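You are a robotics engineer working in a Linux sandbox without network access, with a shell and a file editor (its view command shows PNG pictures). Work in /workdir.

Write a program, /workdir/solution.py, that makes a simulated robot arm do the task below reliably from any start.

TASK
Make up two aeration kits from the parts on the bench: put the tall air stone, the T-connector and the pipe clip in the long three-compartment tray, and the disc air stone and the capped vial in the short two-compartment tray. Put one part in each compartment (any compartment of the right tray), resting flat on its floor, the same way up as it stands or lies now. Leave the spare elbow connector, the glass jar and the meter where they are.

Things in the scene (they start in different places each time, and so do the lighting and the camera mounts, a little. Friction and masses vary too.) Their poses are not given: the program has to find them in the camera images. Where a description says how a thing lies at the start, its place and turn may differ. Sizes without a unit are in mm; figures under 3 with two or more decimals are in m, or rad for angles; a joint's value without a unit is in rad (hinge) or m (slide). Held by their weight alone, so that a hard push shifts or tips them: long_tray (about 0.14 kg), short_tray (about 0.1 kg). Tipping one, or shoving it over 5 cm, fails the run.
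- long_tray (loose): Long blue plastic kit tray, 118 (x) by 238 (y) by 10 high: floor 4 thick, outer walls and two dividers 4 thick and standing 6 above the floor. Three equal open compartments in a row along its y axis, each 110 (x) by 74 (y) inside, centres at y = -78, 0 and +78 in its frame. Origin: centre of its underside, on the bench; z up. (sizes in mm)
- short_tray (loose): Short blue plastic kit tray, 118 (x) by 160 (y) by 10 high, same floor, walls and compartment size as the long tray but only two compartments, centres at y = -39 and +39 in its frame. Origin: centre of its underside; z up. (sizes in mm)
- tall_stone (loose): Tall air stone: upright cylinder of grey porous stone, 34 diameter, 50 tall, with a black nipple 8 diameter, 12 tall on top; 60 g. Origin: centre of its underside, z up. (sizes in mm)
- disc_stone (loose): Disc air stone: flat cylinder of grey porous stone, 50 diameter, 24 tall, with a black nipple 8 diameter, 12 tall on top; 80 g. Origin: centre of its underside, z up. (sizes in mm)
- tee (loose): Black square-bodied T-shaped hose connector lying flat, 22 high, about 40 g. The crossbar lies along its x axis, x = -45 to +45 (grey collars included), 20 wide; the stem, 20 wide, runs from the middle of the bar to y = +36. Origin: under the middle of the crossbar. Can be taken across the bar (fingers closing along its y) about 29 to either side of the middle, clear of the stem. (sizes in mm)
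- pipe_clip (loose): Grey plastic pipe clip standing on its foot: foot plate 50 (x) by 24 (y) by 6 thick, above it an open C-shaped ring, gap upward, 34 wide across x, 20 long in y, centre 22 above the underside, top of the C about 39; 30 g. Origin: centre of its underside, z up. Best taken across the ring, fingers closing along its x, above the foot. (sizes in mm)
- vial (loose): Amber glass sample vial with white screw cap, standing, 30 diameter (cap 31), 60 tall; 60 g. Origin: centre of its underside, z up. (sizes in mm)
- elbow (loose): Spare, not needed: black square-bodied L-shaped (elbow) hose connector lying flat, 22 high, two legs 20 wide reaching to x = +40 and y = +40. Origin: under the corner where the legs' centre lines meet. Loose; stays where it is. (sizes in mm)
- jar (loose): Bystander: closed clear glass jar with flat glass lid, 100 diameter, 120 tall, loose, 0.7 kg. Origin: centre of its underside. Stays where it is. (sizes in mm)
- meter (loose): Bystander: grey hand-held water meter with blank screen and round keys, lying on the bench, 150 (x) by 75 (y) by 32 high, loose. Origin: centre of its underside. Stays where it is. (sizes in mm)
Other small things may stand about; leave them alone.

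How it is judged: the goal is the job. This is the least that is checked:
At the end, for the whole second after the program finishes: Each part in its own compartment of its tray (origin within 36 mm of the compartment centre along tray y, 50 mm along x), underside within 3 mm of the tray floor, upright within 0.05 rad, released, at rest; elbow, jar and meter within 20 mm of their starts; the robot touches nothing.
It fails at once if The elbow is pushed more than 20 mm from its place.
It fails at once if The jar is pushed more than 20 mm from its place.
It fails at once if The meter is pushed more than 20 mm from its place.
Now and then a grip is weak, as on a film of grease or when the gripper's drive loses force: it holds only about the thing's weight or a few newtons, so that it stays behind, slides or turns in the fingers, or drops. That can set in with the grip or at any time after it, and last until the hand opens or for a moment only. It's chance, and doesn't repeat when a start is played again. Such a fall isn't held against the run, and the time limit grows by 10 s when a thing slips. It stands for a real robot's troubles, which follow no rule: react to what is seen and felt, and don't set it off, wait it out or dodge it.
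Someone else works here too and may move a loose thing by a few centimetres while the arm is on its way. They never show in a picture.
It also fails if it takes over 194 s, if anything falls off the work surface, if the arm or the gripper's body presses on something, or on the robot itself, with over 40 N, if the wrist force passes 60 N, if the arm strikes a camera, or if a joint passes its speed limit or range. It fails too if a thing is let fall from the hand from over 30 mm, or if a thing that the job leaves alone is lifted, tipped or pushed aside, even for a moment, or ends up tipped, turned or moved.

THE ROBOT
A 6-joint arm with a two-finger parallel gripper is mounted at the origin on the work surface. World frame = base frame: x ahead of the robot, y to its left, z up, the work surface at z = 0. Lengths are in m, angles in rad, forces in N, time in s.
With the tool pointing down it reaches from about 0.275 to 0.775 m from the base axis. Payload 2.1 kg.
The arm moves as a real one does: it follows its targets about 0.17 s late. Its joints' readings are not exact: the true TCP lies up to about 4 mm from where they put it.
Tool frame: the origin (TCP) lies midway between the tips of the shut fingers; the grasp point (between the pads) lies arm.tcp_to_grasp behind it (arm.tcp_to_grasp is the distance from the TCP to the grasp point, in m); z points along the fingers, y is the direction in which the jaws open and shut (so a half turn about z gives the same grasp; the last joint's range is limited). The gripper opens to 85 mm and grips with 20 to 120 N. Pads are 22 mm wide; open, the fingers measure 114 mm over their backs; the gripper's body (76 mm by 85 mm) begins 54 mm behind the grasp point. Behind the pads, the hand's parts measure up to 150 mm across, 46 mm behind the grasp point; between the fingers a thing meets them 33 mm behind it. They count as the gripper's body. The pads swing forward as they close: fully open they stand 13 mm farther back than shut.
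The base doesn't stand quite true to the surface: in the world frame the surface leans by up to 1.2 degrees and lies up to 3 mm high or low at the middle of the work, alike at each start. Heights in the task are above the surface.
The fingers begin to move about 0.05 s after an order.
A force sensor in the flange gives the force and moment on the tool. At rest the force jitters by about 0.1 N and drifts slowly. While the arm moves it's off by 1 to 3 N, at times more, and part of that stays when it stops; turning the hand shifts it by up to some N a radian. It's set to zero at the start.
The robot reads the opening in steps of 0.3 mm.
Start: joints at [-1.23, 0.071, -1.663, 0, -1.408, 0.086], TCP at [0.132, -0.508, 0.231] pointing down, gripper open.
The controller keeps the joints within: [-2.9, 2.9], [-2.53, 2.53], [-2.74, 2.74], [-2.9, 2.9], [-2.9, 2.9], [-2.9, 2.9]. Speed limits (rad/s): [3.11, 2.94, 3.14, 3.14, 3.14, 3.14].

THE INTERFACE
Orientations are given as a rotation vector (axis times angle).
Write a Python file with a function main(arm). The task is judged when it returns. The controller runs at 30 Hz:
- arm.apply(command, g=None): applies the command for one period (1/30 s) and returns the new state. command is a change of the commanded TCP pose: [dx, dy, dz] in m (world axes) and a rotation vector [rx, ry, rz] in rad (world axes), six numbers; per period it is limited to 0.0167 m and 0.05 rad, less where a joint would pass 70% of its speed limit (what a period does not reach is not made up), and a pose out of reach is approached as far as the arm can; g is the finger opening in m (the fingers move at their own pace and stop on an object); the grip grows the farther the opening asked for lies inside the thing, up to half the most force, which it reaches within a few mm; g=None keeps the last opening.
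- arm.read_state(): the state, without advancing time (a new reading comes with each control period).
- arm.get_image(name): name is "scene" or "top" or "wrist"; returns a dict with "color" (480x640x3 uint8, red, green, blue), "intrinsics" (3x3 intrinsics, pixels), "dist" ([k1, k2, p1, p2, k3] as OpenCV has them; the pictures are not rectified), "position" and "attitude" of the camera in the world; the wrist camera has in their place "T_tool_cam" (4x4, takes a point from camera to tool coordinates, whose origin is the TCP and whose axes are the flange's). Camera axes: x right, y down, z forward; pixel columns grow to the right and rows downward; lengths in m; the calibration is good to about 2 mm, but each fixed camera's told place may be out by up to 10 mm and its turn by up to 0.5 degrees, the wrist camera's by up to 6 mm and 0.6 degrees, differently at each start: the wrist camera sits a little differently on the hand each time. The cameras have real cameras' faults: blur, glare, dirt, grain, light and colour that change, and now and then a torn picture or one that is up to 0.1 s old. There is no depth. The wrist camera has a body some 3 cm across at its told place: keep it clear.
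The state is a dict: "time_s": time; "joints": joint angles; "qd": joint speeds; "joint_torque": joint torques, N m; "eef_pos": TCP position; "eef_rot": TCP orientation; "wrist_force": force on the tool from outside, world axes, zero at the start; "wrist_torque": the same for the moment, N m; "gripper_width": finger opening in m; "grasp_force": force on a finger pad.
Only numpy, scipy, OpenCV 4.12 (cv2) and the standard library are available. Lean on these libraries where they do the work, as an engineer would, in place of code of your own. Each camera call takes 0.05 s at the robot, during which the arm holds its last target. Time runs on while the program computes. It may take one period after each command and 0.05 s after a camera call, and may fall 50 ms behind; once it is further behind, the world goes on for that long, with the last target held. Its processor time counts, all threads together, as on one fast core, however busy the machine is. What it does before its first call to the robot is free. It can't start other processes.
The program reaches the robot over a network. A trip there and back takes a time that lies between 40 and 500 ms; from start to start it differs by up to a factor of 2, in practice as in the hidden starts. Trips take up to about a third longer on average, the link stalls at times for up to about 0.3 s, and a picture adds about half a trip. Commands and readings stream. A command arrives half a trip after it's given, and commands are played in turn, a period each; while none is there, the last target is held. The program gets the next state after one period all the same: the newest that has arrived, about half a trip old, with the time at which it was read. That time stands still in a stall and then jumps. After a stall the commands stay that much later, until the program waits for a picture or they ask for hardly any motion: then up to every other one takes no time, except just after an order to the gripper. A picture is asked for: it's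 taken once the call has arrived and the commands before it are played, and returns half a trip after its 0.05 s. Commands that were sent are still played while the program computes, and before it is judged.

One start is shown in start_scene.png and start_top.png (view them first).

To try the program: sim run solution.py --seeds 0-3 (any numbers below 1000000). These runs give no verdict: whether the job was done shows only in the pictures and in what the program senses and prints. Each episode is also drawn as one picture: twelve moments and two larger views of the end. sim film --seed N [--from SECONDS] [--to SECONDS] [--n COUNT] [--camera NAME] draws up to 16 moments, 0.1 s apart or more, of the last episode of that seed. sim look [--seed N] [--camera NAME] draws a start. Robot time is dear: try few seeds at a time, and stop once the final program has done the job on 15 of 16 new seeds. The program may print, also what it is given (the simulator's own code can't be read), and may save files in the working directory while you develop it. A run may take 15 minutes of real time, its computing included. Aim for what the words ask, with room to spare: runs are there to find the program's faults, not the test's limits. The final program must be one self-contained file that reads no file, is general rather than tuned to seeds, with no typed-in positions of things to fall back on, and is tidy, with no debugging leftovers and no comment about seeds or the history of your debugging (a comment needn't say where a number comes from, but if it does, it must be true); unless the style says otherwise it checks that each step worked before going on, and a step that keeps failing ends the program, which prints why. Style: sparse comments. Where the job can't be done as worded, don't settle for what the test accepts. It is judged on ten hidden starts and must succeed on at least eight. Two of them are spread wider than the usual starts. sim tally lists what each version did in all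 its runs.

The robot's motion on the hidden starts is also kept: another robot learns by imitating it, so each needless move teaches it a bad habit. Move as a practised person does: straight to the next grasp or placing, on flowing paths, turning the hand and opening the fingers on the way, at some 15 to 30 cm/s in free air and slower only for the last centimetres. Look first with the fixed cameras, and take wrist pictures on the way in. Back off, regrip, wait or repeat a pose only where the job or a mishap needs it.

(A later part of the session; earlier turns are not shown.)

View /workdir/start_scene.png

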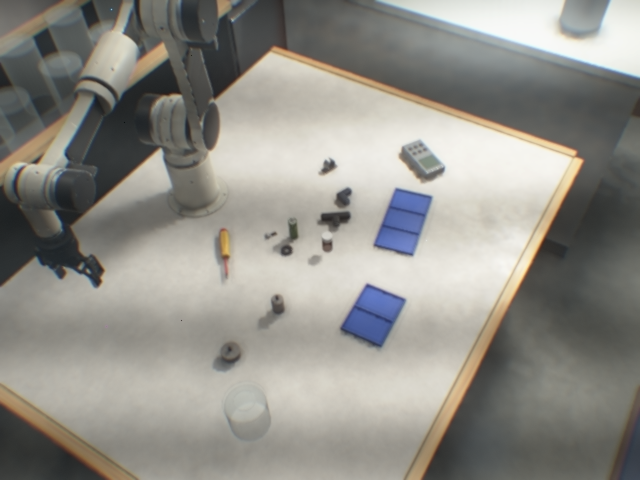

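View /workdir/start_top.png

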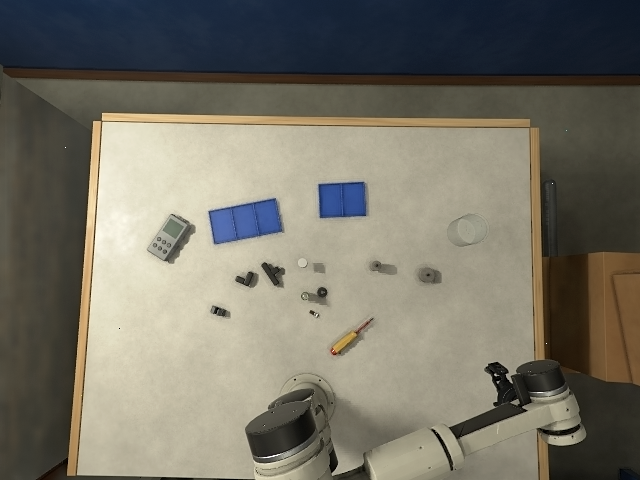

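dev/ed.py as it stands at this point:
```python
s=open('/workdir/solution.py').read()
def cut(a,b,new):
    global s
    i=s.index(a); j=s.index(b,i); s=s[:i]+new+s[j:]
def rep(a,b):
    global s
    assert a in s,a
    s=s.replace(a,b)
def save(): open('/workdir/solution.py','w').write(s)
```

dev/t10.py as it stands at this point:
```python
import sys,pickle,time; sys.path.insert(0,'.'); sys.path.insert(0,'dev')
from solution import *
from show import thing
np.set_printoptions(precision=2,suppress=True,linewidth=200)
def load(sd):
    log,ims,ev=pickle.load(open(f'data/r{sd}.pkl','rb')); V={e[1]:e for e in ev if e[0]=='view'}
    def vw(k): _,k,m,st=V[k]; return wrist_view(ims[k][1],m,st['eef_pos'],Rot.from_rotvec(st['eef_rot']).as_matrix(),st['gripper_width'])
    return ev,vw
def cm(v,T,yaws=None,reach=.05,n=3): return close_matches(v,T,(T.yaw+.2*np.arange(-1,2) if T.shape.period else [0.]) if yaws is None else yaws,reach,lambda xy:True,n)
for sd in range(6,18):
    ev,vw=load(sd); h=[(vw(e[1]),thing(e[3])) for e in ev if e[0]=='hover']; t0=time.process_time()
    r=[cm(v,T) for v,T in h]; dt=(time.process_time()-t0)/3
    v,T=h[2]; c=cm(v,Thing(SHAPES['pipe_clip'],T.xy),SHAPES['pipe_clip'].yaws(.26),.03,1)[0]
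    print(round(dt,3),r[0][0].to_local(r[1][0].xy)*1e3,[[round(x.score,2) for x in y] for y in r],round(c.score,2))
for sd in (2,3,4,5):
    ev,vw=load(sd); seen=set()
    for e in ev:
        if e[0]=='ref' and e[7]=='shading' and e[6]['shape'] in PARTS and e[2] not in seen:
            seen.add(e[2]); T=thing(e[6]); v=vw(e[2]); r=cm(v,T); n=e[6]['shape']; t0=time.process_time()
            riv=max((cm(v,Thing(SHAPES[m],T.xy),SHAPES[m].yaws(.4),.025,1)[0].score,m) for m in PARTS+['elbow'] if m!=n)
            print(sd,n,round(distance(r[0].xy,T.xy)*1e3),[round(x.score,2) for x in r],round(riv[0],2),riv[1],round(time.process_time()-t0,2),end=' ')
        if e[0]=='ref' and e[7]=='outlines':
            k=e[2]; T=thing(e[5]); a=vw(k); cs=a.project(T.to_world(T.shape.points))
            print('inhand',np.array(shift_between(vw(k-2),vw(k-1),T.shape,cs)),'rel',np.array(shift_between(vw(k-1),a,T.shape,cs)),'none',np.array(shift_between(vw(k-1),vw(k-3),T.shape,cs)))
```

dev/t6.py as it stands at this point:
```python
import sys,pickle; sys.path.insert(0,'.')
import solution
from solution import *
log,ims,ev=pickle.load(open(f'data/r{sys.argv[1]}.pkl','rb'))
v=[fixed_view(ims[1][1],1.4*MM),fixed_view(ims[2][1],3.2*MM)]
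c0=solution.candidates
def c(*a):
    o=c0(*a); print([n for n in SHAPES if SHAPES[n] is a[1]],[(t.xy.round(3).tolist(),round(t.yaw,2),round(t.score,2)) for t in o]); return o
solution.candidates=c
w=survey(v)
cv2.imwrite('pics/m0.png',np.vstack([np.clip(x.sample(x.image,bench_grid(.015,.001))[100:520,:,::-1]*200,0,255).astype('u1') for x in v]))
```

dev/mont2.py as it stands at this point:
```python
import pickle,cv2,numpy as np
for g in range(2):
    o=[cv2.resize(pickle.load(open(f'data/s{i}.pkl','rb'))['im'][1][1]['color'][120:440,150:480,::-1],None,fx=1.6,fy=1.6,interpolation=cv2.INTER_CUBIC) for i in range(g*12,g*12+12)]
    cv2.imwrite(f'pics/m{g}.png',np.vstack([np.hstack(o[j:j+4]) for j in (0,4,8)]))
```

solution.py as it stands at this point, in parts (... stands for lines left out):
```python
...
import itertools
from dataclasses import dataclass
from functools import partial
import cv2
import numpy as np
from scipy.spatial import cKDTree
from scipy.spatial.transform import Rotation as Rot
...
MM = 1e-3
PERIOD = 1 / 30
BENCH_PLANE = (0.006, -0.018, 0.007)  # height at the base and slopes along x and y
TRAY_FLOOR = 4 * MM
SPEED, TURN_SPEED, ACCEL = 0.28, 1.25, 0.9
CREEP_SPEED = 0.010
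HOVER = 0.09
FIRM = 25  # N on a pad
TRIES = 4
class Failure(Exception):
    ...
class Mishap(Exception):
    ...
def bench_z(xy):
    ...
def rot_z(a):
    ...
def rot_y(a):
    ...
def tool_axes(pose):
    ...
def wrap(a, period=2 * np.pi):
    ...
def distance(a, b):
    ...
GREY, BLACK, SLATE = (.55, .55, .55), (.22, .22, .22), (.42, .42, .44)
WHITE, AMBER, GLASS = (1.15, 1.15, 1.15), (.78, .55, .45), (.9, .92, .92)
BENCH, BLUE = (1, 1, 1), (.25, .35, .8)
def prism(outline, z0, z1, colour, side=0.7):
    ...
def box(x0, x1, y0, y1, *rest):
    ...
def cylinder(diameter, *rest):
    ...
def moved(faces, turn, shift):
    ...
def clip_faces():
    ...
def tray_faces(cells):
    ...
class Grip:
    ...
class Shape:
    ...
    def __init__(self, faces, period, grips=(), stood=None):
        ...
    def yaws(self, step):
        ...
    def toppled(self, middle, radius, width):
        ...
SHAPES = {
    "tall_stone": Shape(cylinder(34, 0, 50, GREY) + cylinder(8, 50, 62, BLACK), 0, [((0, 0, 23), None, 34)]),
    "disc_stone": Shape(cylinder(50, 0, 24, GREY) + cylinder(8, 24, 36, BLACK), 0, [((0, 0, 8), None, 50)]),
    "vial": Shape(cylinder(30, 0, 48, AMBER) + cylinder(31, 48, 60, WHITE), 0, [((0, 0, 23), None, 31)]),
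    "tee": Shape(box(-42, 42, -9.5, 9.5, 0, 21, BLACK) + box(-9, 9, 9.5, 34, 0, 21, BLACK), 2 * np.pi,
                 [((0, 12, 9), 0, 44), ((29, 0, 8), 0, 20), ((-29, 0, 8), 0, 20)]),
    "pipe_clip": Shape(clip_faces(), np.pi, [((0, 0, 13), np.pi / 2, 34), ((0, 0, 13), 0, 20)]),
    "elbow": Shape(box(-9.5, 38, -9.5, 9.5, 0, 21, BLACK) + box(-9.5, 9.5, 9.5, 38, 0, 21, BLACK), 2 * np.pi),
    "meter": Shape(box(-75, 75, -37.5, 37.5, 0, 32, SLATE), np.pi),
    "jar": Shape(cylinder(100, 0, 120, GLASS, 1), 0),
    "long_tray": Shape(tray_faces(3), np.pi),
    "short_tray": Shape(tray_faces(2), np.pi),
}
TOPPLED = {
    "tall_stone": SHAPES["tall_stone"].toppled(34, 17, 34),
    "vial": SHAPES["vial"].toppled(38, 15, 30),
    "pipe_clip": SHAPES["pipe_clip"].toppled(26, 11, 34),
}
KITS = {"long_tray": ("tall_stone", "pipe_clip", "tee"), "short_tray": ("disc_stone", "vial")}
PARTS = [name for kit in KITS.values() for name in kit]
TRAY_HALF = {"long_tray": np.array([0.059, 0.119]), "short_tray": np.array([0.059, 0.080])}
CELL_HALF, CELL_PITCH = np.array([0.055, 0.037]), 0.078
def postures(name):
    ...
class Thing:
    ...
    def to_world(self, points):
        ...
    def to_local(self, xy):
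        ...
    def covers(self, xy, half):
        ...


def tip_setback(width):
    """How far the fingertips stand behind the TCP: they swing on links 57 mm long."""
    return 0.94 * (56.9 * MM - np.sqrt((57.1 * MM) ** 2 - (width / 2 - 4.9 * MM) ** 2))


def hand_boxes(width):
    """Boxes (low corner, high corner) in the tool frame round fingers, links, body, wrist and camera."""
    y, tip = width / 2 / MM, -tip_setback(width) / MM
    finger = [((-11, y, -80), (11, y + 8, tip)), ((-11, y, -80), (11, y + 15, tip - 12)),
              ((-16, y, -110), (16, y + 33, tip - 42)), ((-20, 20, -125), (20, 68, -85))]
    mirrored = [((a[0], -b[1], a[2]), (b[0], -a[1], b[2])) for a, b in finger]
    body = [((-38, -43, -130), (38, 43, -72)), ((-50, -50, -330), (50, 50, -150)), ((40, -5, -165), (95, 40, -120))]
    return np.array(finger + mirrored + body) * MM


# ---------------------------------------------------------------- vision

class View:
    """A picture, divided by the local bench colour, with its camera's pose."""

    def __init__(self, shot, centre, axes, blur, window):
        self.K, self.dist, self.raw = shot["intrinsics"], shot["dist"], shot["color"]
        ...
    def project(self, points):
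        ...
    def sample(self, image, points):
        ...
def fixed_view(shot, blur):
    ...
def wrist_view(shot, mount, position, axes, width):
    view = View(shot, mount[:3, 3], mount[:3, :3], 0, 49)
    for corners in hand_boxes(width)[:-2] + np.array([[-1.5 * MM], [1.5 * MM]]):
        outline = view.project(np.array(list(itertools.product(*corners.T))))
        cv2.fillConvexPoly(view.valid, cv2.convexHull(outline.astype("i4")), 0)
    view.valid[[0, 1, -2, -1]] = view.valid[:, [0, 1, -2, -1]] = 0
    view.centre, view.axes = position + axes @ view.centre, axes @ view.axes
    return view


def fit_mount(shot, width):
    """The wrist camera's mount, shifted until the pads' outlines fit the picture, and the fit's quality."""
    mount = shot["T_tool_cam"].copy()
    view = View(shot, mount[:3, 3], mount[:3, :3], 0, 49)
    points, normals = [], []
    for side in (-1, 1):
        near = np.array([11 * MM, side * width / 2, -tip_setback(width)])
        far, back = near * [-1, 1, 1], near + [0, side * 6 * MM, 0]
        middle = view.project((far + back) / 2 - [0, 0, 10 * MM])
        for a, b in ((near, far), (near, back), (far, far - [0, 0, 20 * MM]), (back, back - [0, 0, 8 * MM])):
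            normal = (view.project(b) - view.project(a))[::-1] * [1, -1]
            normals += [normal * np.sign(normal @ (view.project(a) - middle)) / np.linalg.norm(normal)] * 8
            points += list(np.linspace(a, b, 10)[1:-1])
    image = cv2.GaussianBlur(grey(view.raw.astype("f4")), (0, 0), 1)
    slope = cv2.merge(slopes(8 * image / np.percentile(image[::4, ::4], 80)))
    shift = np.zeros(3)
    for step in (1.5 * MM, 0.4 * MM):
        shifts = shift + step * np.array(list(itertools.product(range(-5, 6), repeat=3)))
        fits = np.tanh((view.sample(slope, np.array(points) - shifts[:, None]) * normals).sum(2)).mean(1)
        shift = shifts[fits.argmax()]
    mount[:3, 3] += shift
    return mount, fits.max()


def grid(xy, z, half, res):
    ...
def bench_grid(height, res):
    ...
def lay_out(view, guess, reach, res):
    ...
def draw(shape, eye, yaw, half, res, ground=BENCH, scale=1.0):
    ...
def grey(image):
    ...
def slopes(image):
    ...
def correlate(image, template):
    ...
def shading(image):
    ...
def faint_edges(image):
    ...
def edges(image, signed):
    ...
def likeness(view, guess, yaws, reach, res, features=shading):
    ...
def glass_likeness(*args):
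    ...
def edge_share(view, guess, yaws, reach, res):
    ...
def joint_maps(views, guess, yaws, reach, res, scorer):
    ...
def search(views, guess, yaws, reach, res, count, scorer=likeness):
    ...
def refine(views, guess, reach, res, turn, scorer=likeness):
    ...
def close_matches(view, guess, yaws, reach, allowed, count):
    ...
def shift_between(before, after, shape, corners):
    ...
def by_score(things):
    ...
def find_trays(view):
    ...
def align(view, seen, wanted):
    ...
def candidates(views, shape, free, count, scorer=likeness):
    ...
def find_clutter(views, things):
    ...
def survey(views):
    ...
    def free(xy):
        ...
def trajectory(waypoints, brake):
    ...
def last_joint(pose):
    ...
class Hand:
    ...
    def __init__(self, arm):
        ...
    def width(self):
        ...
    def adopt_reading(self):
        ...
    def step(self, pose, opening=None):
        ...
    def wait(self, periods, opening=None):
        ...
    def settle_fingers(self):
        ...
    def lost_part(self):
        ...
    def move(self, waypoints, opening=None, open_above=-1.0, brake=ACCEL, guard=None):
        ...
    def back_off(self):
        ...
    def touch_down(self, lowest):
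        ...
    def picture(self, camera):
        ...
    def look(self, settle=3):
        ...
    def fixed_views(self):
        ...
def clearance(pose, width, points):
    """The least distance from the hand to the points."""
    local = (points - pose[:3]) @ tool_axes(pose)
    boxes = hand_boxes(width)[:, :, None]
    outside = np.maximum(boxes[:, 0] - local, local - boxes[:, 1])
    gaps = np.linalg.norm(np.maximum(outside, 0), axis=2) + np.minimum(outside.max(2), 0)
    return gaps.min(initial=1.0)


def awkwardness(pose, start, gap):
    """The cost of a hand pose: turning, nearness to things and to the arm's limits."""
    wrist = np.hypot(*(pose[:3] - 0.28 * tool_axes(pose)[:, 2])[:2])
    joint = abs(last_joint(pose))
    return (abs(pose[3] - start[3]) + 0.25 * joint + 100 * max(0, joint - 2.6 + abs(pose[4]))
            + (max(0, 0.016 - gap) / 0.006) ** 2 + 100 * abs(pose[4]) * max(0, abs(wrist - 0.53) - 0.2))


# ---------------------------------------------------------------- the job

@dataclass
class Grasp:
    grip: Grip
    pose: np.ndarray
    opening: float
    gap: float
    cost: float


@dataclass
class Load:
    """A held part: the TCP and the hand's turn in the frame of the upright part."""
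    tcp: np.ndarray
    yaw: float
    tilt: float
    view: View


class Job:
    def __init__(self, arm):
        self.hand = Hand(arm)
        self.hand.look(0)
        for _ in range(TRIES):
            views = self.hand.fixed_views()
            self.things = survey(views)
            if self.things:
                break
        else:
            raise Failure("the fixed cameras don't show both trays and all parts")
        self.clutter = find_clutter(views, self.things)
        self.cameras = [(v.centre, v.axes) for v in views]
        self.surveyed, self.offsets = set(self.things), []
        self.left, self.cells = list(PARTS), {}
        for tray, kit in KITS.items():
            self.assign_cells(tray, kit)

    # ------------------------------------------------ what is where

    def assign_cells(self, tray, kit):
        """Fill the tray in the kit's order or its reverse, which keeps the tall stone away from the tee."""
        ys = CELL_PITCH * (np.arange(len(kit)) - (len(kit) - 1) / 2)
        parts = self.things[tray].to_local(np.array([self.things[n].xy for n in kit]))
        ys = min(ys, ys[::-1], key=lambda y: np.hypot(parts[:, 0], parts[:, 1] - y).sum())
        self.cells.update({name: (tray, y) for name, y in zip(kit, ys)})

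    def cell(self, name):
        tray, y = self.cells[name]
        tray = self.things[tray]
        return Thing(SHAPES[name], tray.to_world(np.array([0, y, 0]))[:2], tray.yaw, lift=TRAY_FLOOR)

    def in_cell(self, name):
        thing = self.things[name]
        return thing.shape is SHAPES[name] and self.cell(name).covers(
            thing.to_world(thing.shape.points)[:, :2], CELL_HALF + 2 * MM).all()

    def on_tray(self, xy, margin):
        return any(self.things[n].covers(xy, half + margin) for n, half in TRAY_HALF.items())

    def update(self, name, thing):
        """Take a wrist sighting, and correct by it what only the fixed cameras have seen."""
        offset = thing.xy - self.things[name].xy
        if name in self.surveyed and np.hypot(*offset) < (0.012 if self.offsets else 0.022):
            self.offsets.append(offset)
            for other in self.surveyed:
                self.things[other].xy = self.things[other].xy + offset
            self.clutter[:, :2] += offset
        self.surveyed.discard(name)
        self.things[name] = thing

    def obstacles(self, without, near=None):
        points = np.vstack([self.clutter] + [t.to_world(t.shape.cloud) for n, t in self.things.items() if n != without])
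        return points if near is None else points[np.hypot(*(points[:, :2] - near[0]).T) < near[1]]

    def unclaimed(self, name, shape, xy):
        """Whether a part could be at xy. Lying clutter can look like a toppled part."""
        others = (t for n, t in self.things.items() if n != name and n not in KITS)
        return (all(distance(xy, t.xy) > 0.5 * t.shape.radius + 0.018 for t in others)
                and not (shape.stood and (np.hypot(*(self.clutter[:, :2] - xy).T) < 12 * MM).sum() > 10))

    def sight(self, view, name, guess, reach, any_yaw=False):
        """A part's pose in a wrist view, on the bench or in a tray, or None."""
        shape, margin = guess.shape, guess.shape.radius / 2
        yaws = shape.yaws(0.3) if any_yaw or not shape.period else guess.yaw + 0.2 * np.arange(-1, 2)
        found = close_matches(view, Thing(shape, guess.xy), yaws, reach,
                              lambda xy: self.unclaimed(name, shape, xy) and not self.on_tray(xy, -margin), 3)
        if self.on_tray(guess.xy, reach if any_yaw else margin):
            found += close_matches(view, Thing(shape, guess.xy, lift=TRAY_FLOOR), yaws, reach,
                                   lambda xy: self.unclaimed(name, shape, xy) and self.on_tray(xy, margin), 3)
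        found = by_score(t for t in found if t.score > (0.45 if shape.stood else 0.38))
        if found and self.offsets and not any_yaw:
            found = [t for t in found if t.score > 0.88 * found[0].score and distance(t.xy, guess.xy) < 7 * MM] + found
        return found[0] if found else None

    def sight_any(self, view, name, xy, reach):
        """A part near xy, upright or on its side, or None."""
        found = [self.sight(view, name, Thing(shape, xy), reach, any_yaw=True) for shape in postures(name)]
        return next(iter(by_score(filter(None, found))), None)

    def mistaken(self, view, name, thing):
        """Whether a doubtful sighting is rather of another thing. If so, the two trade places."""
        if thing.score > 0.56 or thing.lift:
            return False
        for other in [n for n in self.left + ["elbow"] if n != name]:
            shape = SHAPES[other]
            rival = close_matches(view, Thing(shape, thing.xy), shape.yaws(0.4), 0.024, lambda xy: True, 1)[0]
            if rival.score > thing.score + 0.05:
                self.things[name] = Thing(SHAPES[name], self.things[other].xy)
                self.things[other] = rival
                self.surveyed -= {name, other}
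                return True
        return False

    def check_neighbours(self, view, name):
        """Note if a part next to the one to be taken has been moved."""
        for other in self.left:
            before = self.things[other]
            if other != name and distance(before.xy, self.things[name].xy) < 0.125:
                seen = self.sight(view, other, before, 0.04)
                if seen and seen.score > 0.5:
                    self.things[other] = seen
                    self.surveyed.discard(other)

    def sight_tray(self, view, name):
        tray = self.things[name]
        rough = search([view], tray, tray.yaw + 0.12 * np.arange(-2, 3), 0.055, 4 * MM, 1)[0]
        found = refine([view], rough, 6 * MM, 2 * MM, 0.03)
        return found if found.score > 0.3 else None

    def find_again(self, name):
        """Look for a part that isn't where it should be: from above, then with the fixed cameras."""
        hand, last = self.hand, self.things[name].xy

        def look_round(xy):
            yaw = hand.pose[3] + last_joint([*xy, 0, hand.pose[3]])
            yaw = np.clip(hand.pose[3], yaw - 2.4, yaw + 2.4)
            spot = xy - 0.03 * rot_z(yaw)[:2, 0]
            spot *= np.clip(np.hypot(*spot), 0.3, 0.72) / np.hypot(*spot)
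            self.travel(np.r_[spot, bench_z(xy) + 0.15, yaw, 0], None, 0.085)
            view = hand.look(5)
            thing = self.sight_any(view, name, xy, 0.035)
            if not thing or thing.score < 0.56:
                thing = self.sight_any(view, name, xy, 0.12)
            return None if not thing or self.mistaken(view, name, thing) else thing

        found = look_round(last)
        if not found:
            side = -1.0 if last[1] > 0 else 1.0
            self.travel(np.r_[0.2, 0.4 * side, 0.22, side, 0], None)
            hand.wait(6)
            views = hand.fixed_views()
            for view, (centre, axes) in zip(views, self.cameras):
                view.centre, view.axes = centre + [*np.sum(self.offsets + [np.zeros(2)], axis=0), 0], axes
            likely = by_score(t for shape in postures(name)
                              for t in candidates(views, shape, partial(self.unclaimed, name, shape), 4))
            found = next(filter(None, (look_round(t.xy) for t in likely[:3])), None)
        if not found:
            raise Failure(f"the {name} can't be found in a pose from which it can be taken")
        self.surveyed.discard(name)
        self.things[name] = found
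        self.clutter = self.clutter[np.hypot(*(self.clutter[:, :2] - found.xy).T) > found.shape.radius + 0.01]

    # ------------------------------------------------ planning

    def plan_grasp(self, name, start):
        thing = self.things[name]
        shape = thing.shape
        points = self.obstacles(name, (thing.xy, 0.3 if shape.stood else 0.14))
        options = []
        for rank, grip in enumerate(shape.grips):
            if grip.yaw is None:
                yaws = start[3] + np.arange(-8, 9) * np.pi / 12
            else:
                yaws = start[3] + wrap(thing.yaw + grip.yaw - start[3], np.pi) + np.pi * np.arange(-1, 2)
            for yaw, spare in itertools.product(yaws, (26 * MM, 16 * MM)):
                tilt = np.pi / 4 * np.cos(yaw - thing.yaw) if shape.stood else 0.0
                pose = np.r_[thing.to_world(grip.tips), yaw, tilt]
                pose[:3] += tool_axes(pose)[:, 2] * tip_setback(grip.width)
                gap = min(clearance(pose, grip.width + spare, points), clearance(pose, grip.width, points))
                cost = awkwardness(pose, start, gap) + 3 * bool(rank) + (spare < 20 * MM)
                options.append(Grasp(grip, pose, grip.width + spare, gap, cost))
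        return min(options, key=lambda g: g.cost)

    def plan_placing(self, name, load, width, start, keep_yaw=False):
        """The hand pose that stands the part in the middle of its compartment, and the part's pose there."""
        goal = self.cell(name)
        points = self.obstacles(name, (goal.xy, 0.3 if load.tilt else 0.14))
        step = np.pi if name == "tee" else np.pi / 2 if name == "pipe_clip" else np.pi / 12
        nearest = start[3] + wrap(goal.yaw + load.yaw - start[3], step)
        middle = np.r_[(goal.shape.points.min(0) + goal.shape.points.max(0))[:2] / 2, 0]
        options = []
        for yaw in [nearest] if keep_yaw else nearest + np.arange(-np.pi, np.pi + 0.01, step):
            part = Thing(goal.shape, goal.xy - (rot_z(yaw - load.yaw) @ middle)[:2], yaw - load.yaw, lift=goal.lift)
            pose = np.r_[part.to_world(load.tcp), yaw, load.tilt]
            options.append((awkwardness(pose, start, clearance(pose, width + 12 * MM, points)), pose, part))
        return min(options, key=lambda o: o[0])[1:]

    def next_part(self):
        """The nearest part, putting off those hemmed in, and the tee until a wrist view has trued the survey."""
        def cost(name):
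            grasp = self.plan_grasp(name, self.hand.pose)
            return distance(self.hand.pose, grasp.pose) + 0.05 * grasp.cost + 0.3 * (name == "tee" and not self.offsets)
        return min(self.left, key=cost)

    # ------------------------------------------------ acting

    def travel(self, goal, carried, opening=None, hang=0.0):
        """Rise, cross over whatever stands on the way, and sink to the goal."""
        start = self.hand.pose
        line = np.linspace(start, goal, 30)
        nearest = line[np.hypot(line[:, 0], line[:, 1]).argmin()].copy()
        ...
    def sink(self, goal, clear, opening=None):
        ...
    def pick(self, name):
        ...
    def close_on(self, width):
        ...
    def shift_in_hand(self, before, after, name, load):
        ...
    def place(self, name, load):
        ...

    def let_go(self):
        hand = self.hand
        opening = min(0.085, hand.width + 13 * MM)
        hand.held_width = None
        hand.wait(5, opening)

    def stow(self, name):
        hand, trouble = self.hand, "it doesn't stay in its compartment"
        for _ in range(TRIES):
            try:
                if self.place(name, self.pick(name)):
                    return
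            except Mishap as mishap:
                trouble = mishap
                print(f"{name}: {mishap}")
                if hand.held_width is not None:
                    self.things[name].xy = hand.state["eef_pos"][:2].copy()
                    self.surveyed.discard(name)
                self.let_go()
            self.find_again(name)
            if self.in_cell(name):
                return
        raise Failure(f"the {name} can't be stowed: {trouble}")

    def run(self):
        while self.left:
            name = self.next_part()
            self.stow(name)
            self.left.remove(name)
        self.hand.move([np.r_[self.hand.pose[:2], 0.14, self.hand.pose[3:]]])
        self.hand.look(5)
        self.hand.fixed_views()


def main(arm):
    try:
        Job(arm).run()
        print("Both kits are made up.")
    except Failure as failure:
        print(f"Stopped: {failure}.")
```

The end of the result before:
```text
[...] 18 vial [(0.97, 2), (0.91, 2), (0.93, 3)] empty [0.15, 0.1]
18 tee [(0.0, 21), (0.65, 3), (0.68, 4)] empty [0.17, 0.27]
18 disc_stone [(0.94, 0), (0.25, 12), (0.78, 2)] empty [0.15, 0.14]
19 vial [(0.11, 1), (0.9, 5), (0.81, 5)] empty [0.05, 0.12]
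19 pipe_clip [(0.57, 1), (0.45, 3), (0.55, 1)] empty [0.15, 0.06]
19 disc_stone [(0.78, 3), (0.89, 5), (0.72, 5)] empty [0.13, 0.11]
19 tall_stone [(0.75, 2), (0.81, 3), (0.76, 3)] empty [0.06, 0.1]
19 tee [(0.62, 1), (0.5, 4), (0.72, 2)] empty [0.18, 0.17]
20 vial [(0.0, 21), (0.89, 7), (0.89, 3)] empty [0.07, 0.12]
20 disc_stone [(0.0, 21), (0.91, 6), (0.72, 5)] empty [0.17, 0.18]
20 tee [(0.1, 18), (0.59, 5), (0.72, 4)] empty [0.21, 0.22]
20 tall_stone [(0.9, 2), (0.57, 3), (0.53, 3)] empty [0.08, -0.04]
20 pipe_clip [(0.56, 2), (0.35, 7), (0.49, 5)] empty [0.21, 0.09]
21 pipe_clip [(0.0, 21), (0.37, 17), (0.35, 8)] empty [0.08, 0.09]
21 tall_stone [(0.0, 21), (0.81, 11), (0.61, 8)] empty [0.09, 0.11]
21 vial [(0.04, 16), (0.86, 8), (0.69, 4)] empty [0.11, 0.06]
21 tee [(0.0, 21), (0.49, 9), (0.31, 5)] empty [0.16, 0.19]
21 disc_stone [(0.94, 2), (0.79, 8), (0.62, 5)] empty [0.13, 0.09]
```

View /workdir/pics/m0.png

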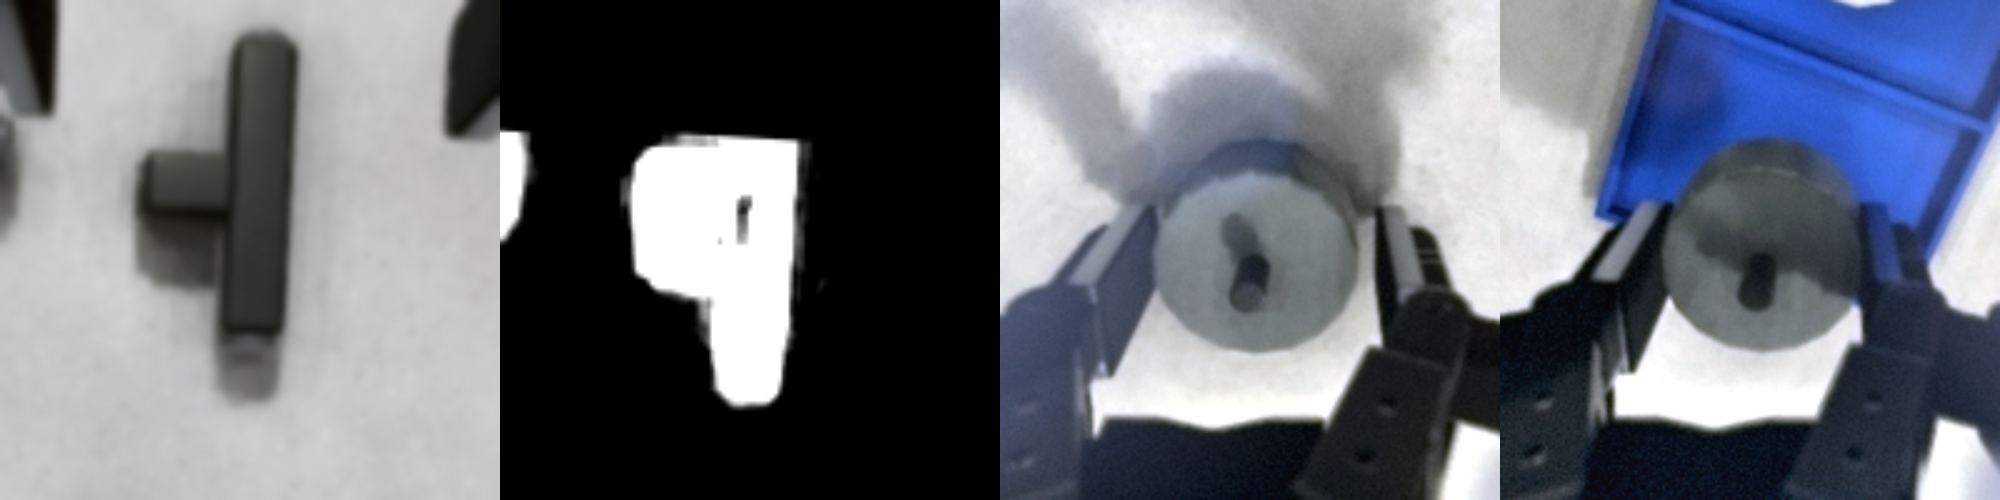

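```bash
cd /workdir; python - <<'E'
import sys; sys.path.insert(0,'dev')
from ed import *
cut("def hand_boxes","# ---------------------------------------------------------------- vision",'''def finger_boxes(width):
    """Boxes (low corner, high corner) in the tool frame round the pads and their links."""
    y, tip = width / 2 / MM, -tip_setback(width) / MM
    finger = [((-11, y, -80), (11, y + 8, tip)), ((-11, y, -80), (11, y + 15, tip - 12)),
              ((-16, y, -110), (16, y + 33, tip - 42)), ((-20, 20, -125), (20, 68, -85))]
    return np.array(finger + [((a[0], -b[1], a[2]), (b[0], -a[1], b[2])) for a, b in finger]) * MM


PALM_BOX = np.array([((-8, -45, -110), (8, 45, -72))]) * MM
BODY_WRIST_CAMERA_BOXES = np.array([((-38, -43, -130), (38, 43, -72)), ((-50, -50, -330), (50, 50, -150)),
                                    ((40, -5, -165), (95, 40, -120))]) * MM


''')
rep("hand_boxes(width)[:-2] + np.array([[-1.5 * MM], [1.5 * MM]])","np.vstack([finger_boxes(width), PALM_BOX]) + np.array([[-MM], [MM]])")
rep("hand_boxes(width)[:, :, None]","np.vstack([finger_boxes(width), BODY_WRIST_CAMERA_BOXES])[:, :, None]")
save()
E
OMP_NUM_THREADS=1 python dev/t10.py; python - <<'E'
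import sys; sys.path.insert(0,'dev'); sys.path.insert(0,'.')
src=open('dev/t10.py').read(); exec(src[:src.index('for sd in range(6')])
ev,vw=load(21); o=[]
for k in (3,4,5,6,12,16):
    v=vw(k); im=np.clip(v.image[...,::-1]*200+25,0,255).astype('u1').copy(); im[...,2][v.valid==0]=160; o.append(im[150:])
cv2.imwrite('pics/m0.png',np.vstack([np.hstack(o[:3]),np.hstack(o[3:])]))
E
```

View /workdir/pics/m0.png

```text
0.059 [-0.98  1.31] [[0.62], [0.5], [0.61]] 0.35
0.07 [-2.38 -0.91] [[0.64, 0.59], [0.62], [0.62]] 0.3
0.083 [-2.86 -4.17] [[0.65], [0.57, 0.51], [0.62, 0.54]] 0.24
0.049 [-0.02  1.26] [[0.55], [0.53], [0.64]] 0.42
0.061 [ 2.05 -0.01] [[0.67], [0.54], [0.57]] 0.41
0.066 [-1.1 -0.3] [[0.73], [0.65], [0.67]] 0.39
0.072 [-0.33 -1.9 ] [[0.52, 0.48], [0.5], [0.54]] 0.28
0.058 [ 1.1 -1.1] [[0.68], [0.61], [0.69]] 0.31
0.068 [-3.4  -1.49] [[0.63], [0.66, 0.56], [0.71]] 0.4
0.059 [-1.01 -0.61] [[0.61], [0.49], [0.6]] 0.25
0.05 [ 0.87 -0.48] [[0.75], [0.63], [0.69]] 0.46
0.058 [-1.02 -0.92] [[0.72], [0.71], [0.64, 0.62]] 0.33
2 pipe_clip 1 [0.45] 0.4 elbow 0.23 inhand [0.   0.66] rel [1.   0.68] none [12.   0.2]
2 vial 0 [0.77] 0.42 tall_stone 0.29 inhand [0.   0.69] rel [1.   0.84] none [-7.    0.28]
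2 tee 15 [0.67] 0.44 elbow 0.18 inhand [0.   0.33] rel [-4.    0.39] none [-12.     0.17]
2 disc_stone 1 [0.75] 0.39 elbow 0.3 inhand [-1.    0.53] rel [8.   0.49] none [14.    0.04]
2 tall_stone 1 [0.48, 0.36] 0.39 pipe_clip 0.29 inhand [0.   0.68] rel [1.   0.79] none [2.   0.15]
3 pipe_clip 2 [0.63] 0.35 disc_stone 0.26 inhand [1.   0.53] rel [8.   0.53] none [4.   0.12]
3 disc_stone 1 [0.75] 0.35 elbow 0.32 inhand [-1.    0.63] rel [0.  0.7] none [14.    0.21]
3 vial 1 [0.81] 0.49 tall_stone 0.31 inhand [0.  0.6] rel [0.   0.69] none [10.    0.23]
3 tee 1 [0.66] 0.39 elbow 0.22 inhand [-1.    0.65] rel [0.   0.67] none [-12.     0.31]
3 tall_stone 1 [0.65] 0.4 vial 0.32 3 tall_stone 1 [0.69] 0.52 vial 0.3 3 tall_stone 1 [0.65] 0.47 vial 0.3 inhand [0.  0.7] rel [0.   0.66] none [14.    0.16]
4 disc_stone 1 [0.72] 0.39 elbow 0.31 inhand [-1.    0.42] rel [0.   0.81] none [14.    0.37]
4 vial 1 [0.7] 0.42 tall_stone 0.31 inhand [0.   0.63] rel [1.   0.76] none [-7.    0.33]
4 pipe_clip 1 [0.72] 0.42 disc_stone 0.21 inhand [-1.    0.64] rel [1.   0.65] none [6.  0.2]
4 tee 17 [0.63] 0.45 elbow 0.17 inhand [0.   0.65] rel [0.   0.66] none [-14.     0.11]
4 tall_stone 1 [0.87] 0.54 vial 0.26 inhand [0.  0.6] rel [0.   0.78] none [-9.    0.21]
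5 disc_stone 0 [0.85] 0.31 elbow 0.26 inhand [0.   0.65] rel [0.   0.79] none [12.    0.21]
5 tee 1 [0.68] 0.43 elbow 0.19 inhand [0.   0.53] rel [0.   0.68] none [-8.    0.14]
5 tall_stone 1 [0.84] 0.55 vial 0.3 inhand [0.   0.63] rel [0.   0.63] none [9.   0.28]
5 vial 3 [0.57] 0.38 tall_stone 0.28 inhand [0.  0.6] rel [0.   0.62] none [11.    0.36]
5 pipe_clip 1 [0.55] 0.39 disc_stone 0.23 inhand [0.   0.81] rel [1.   0.78] none [1.   0.24]
```

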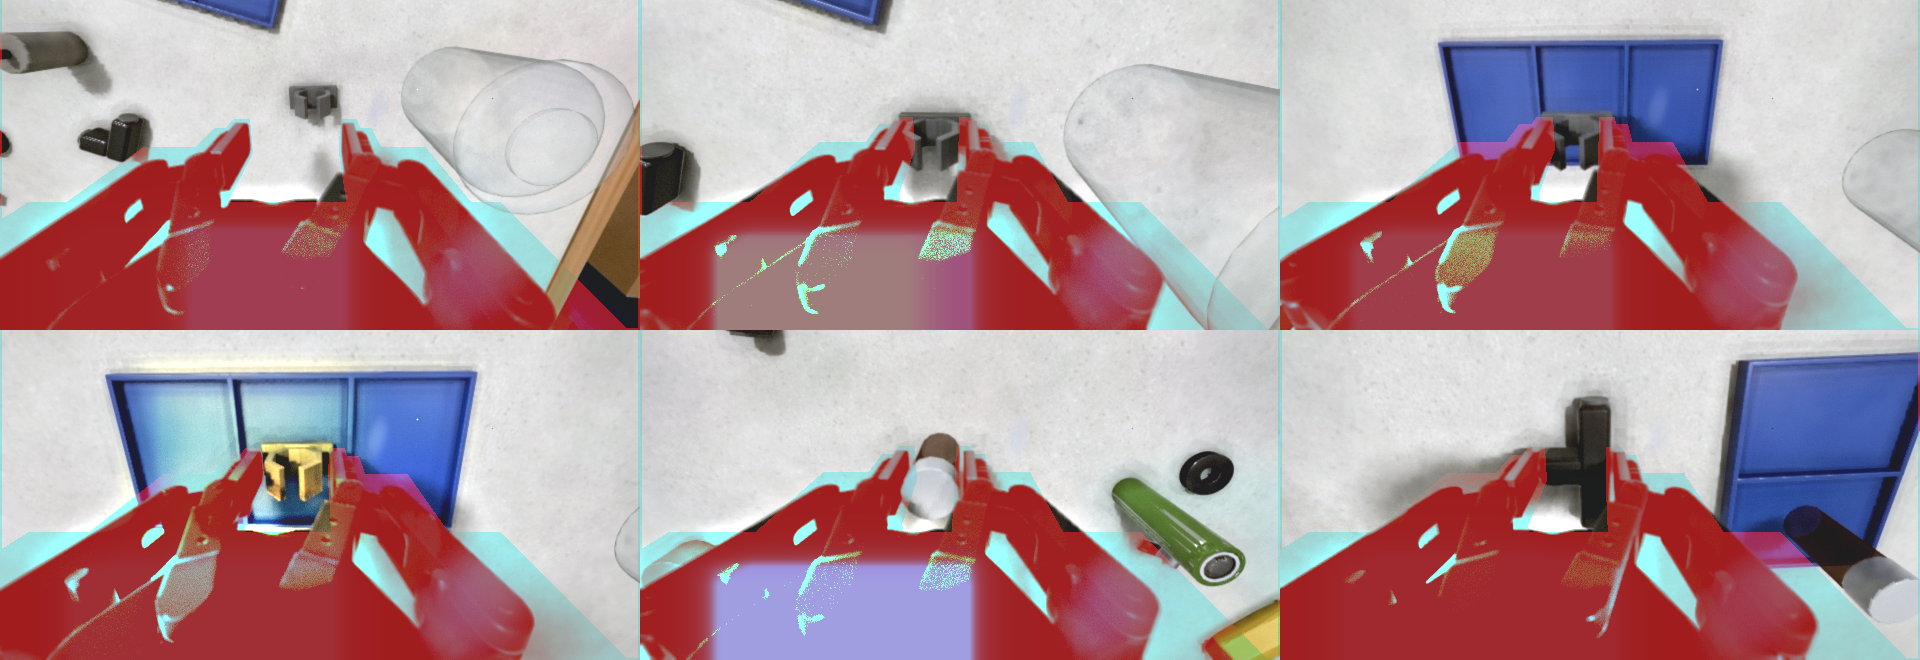

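```bash
cd /workdir; python - <<'E'
import sys; sys.path.insert(0,'dev')
from ed import *
rep("((-16, y, -110), (16, y + 33, tip - 42)), ((-20, 20, -125), (20, 68, -85))]","((-16, y, -110), (16, y + 33, tip - 42)), ((-19, 0.8 * y, -100), (19, y + 20, tip - 60)),\n              ((-20, 20, -125), (20, 68, -85))]")
rep("((-8, -45, -110), (8, 45, -72))","((-10, -45, -110), (10, 45, -72))")
rep("mount[:3, :3], 0, 49)\n    for corners","mount[:3, :3], 0, 71)\n    for corners")
rep('''            views = hand.fixed_views()
            for view, (centre, axes) in zip(views, self.cameras):
                view.centre, view.axes = centre + [*np.sum(self.offsets + [np.zeros(2)], axis=0), 0], axes
''','''            views = self.trued_views()
''')
rep('''    def obstacles(''','''    def trued_views(self):
        views = self.hand.fixed_views()
        for view, (centre, axes) in zip(views, self.cameras):
            view.centre, view.axes = centre + [*sum(self.offsets, np.zeros(2)), 0], axes
        return views

    def obstacles(''')
cut("    def next_part","    # ------------------------------------------------ acting",'''    def next_part(self):
        """The nearest part, a stray on a tray first. Those hemmed in wait, as does the tee for a trued survey."""
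        def cost(name):
            grasp = self.plan_grasp(name, self.hand.pose)
            return (distance(self.hand.pose, grasp.pose) + 0.05 * grasp.cost + (grasp.gap < 0)
                    + 0.3 * (name == "tee" and not self.offsets) - 0.5 * self.on_tray(self.things[name].xy, 0))
        return min(self.left, key=cost)

''')
cut("    def stow(","def main",'''    def stow(self, name):
        """One attempt at a part. Returns what went wrong, or None."""
        trouble = "it isn't standing in its compartment"
        try:
            if self.place(name, self.pick(name)):
                return None
        except Mishap as mishap:
            trouble = str(mishap)
            if self.hand.held_width is not None:
                self.things[name].xy = self.hand.state["eef_pos"][:2].copy()
            self.let_go()
        self.find_again(name)
        return None if self.in_cell(name) else trouble

    def inspect(self):
        """Draw the hand back and return the parts that aren't in their compartments."""
        hand = self.hand
        hand.move([np.r_[hand.pose[:2], max(hand.pose[2], 0.14), hand.pose[3:]]])
        views = [hand.look(5), *self.trued_views()]
        for name in PARTS:
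            if not any(refine([view], self.things[name], 0.016, res, 0, edge_share).score > 0.32
                       for view, res in zip(views, (1.5 * MM, 2.5 * MM, 2.5 * MM))):
                self.find_again(name)
        return [name for name in PARTS if not self.in_cell(name)]

    def run(self):
        attempts = dict.fromkeys(PARTS, 0)
        while self.left:
            name = self.next_part()
            attempts[name] += 1
            trouble = self.stow(name)
            if trouble:
                print(f"{name}: {trouble}")
            else:
                self.left.remove(name)
            self.left = self.left or self.inspect()
            if name in self.left and attempts[name] >= TRIES:
                raise Failure(f"the {name} can't be stowed: {trouble or 'it does not stay in its compartment'}")


''')
save()
E
cat > dev/t11.py <<'E'
import sys,pickle,time; sys.path.insert(0,'.')
import solution
from solution import *
from multiprocessing import Pool
class A:
    def __init__(s,d): s.d=d
    def read_state(s): return s.d['state']
    def get_image(s,n): return dict(s.d['im'])[n]
def run(i):
    j=Job(A(pickle.load(open(f'data/s{i}.pkl','rb')))); h=j.hand; o=[]; tt=0
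    def mv(w,*a,**k):
        nonlocal tt
        T=trajectory([h.pose,*w],ACCEL); tt+=len(T)/30; h.pose=T[-1]; rs.append(np.hypot(T[:,0],T[:,1])); q.append(max(abs(last_joint(p)) for p in T))
    h.move=mv; rs=[];q=[]
    while j.left:
        t0=time.process_time(); n=j.next_part(); dt=time.process_time()-t0; g=j.plan_grasp(n,h.pose); j.offsets.append(np.zeros(2)); T=j.things[n]
        j.travel(np.r_[g.pose[:2],.09,g.pose[3:]],None); h.pose=g.pose
        L=Load(np.r_[T.to_local(g.pose[:2]),g.pose[2]-bench_z(T.xy)],g.pose[3]-T.yaw,0,None)
        p,part=j.plan_placing(n,L,g.grip.width,h.pose); j.travel(p+[0,0,.042,0,0],n,hang=L.tcp[2]); h.pose=p
        pg=clearance(p,g.grip.width+.012,j.obstacles(n)); j.things[n]=part; j.left.remove(n)
        o.append((n[:4],round(g.gap*1e3),[x is g.grip for x in T.shape.grips].index(True),round(pg*1e3)))
    r=np.concatenate(rs)
    return i,o,round(r.min(),3),round(r.max(),3),round(max(q),2),round(tt,1),round(dt,3)
R=Pool(4).map(run,range(64))
for r in R:
    if min(x[1] for x in r[1])<10 or min(x[3] for x in r[1])<2 or any(x[2] for x in r[1]): print(*r)
print(np.array([r[2:] for r in R]).min(0),np.array([r[2:] for r in R]).max(0))
E
OMP_NUM_THREADS=1 python dev/t11.py
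```

```text
0 [('disc', 1000, 0, 15), ('pipe', 16, 0, 25), ('tall', 17, 0, 29), ('vial', 15, 0, 21), ('tee', 17, 1, 4)] 0.462 0.723 2.38 16.4 0.02
1 [('disc', 25, 0, 15), ('vial', 20, 0, 25), ('tee', 9, 0, 5), ('tall', 17, 0, 19), ('pipe', 1000, 0, 9)] 0.427 0.691 1.94 15.3 0.002
4 [('disc', 6, 0, 15), ('vial', 37, 0, 25), ('pipe', 49, 0, 10), ('tee', 15, 0, 5), ('tall', 104, 0, 20)] 0.431 0.663 1.87 17.8 0.006
6 [('vial', 22, 0, 22), ('disc', 30, 0, 15), ('tall', 55, 0, 30), ('pipe', 33, 0, 25), ('tee', 10, 1, 3)] 0.419 0.666 2.46 17.8 0.027
12 [('tall', 30, 0, 23), ('disc', 54, 0, 14), ('vial', 23, 0, 23), ('tee', 23, 1, 3), ('pipe', 1000, 0, 25)] 0.44 0.719 2.04 17.1 0.002
37 [('vial', 21, 0, 31), ('disc', 26, 0, 16), ('tall', 104, 0, 30), ('tee', 27, 0, 5), ('pipe', 33, 1, 13)] 0.428 0.635 2.18 14.7 0.027
57 [('tall', 39, 0, 26), ('disc', 17, 0, 16), ('tee', 38, 0, 6), ('vial', 25, 0, 19), ('pipe', -3, 0, 25)] 0.425 0.684 1.83 17.6 0.021
[3.96e-01 6.35e-01 9.30e-01 1.32e+01 2.00e-03] [ 0.501  0.765  2.52  20.1    0.033]
```

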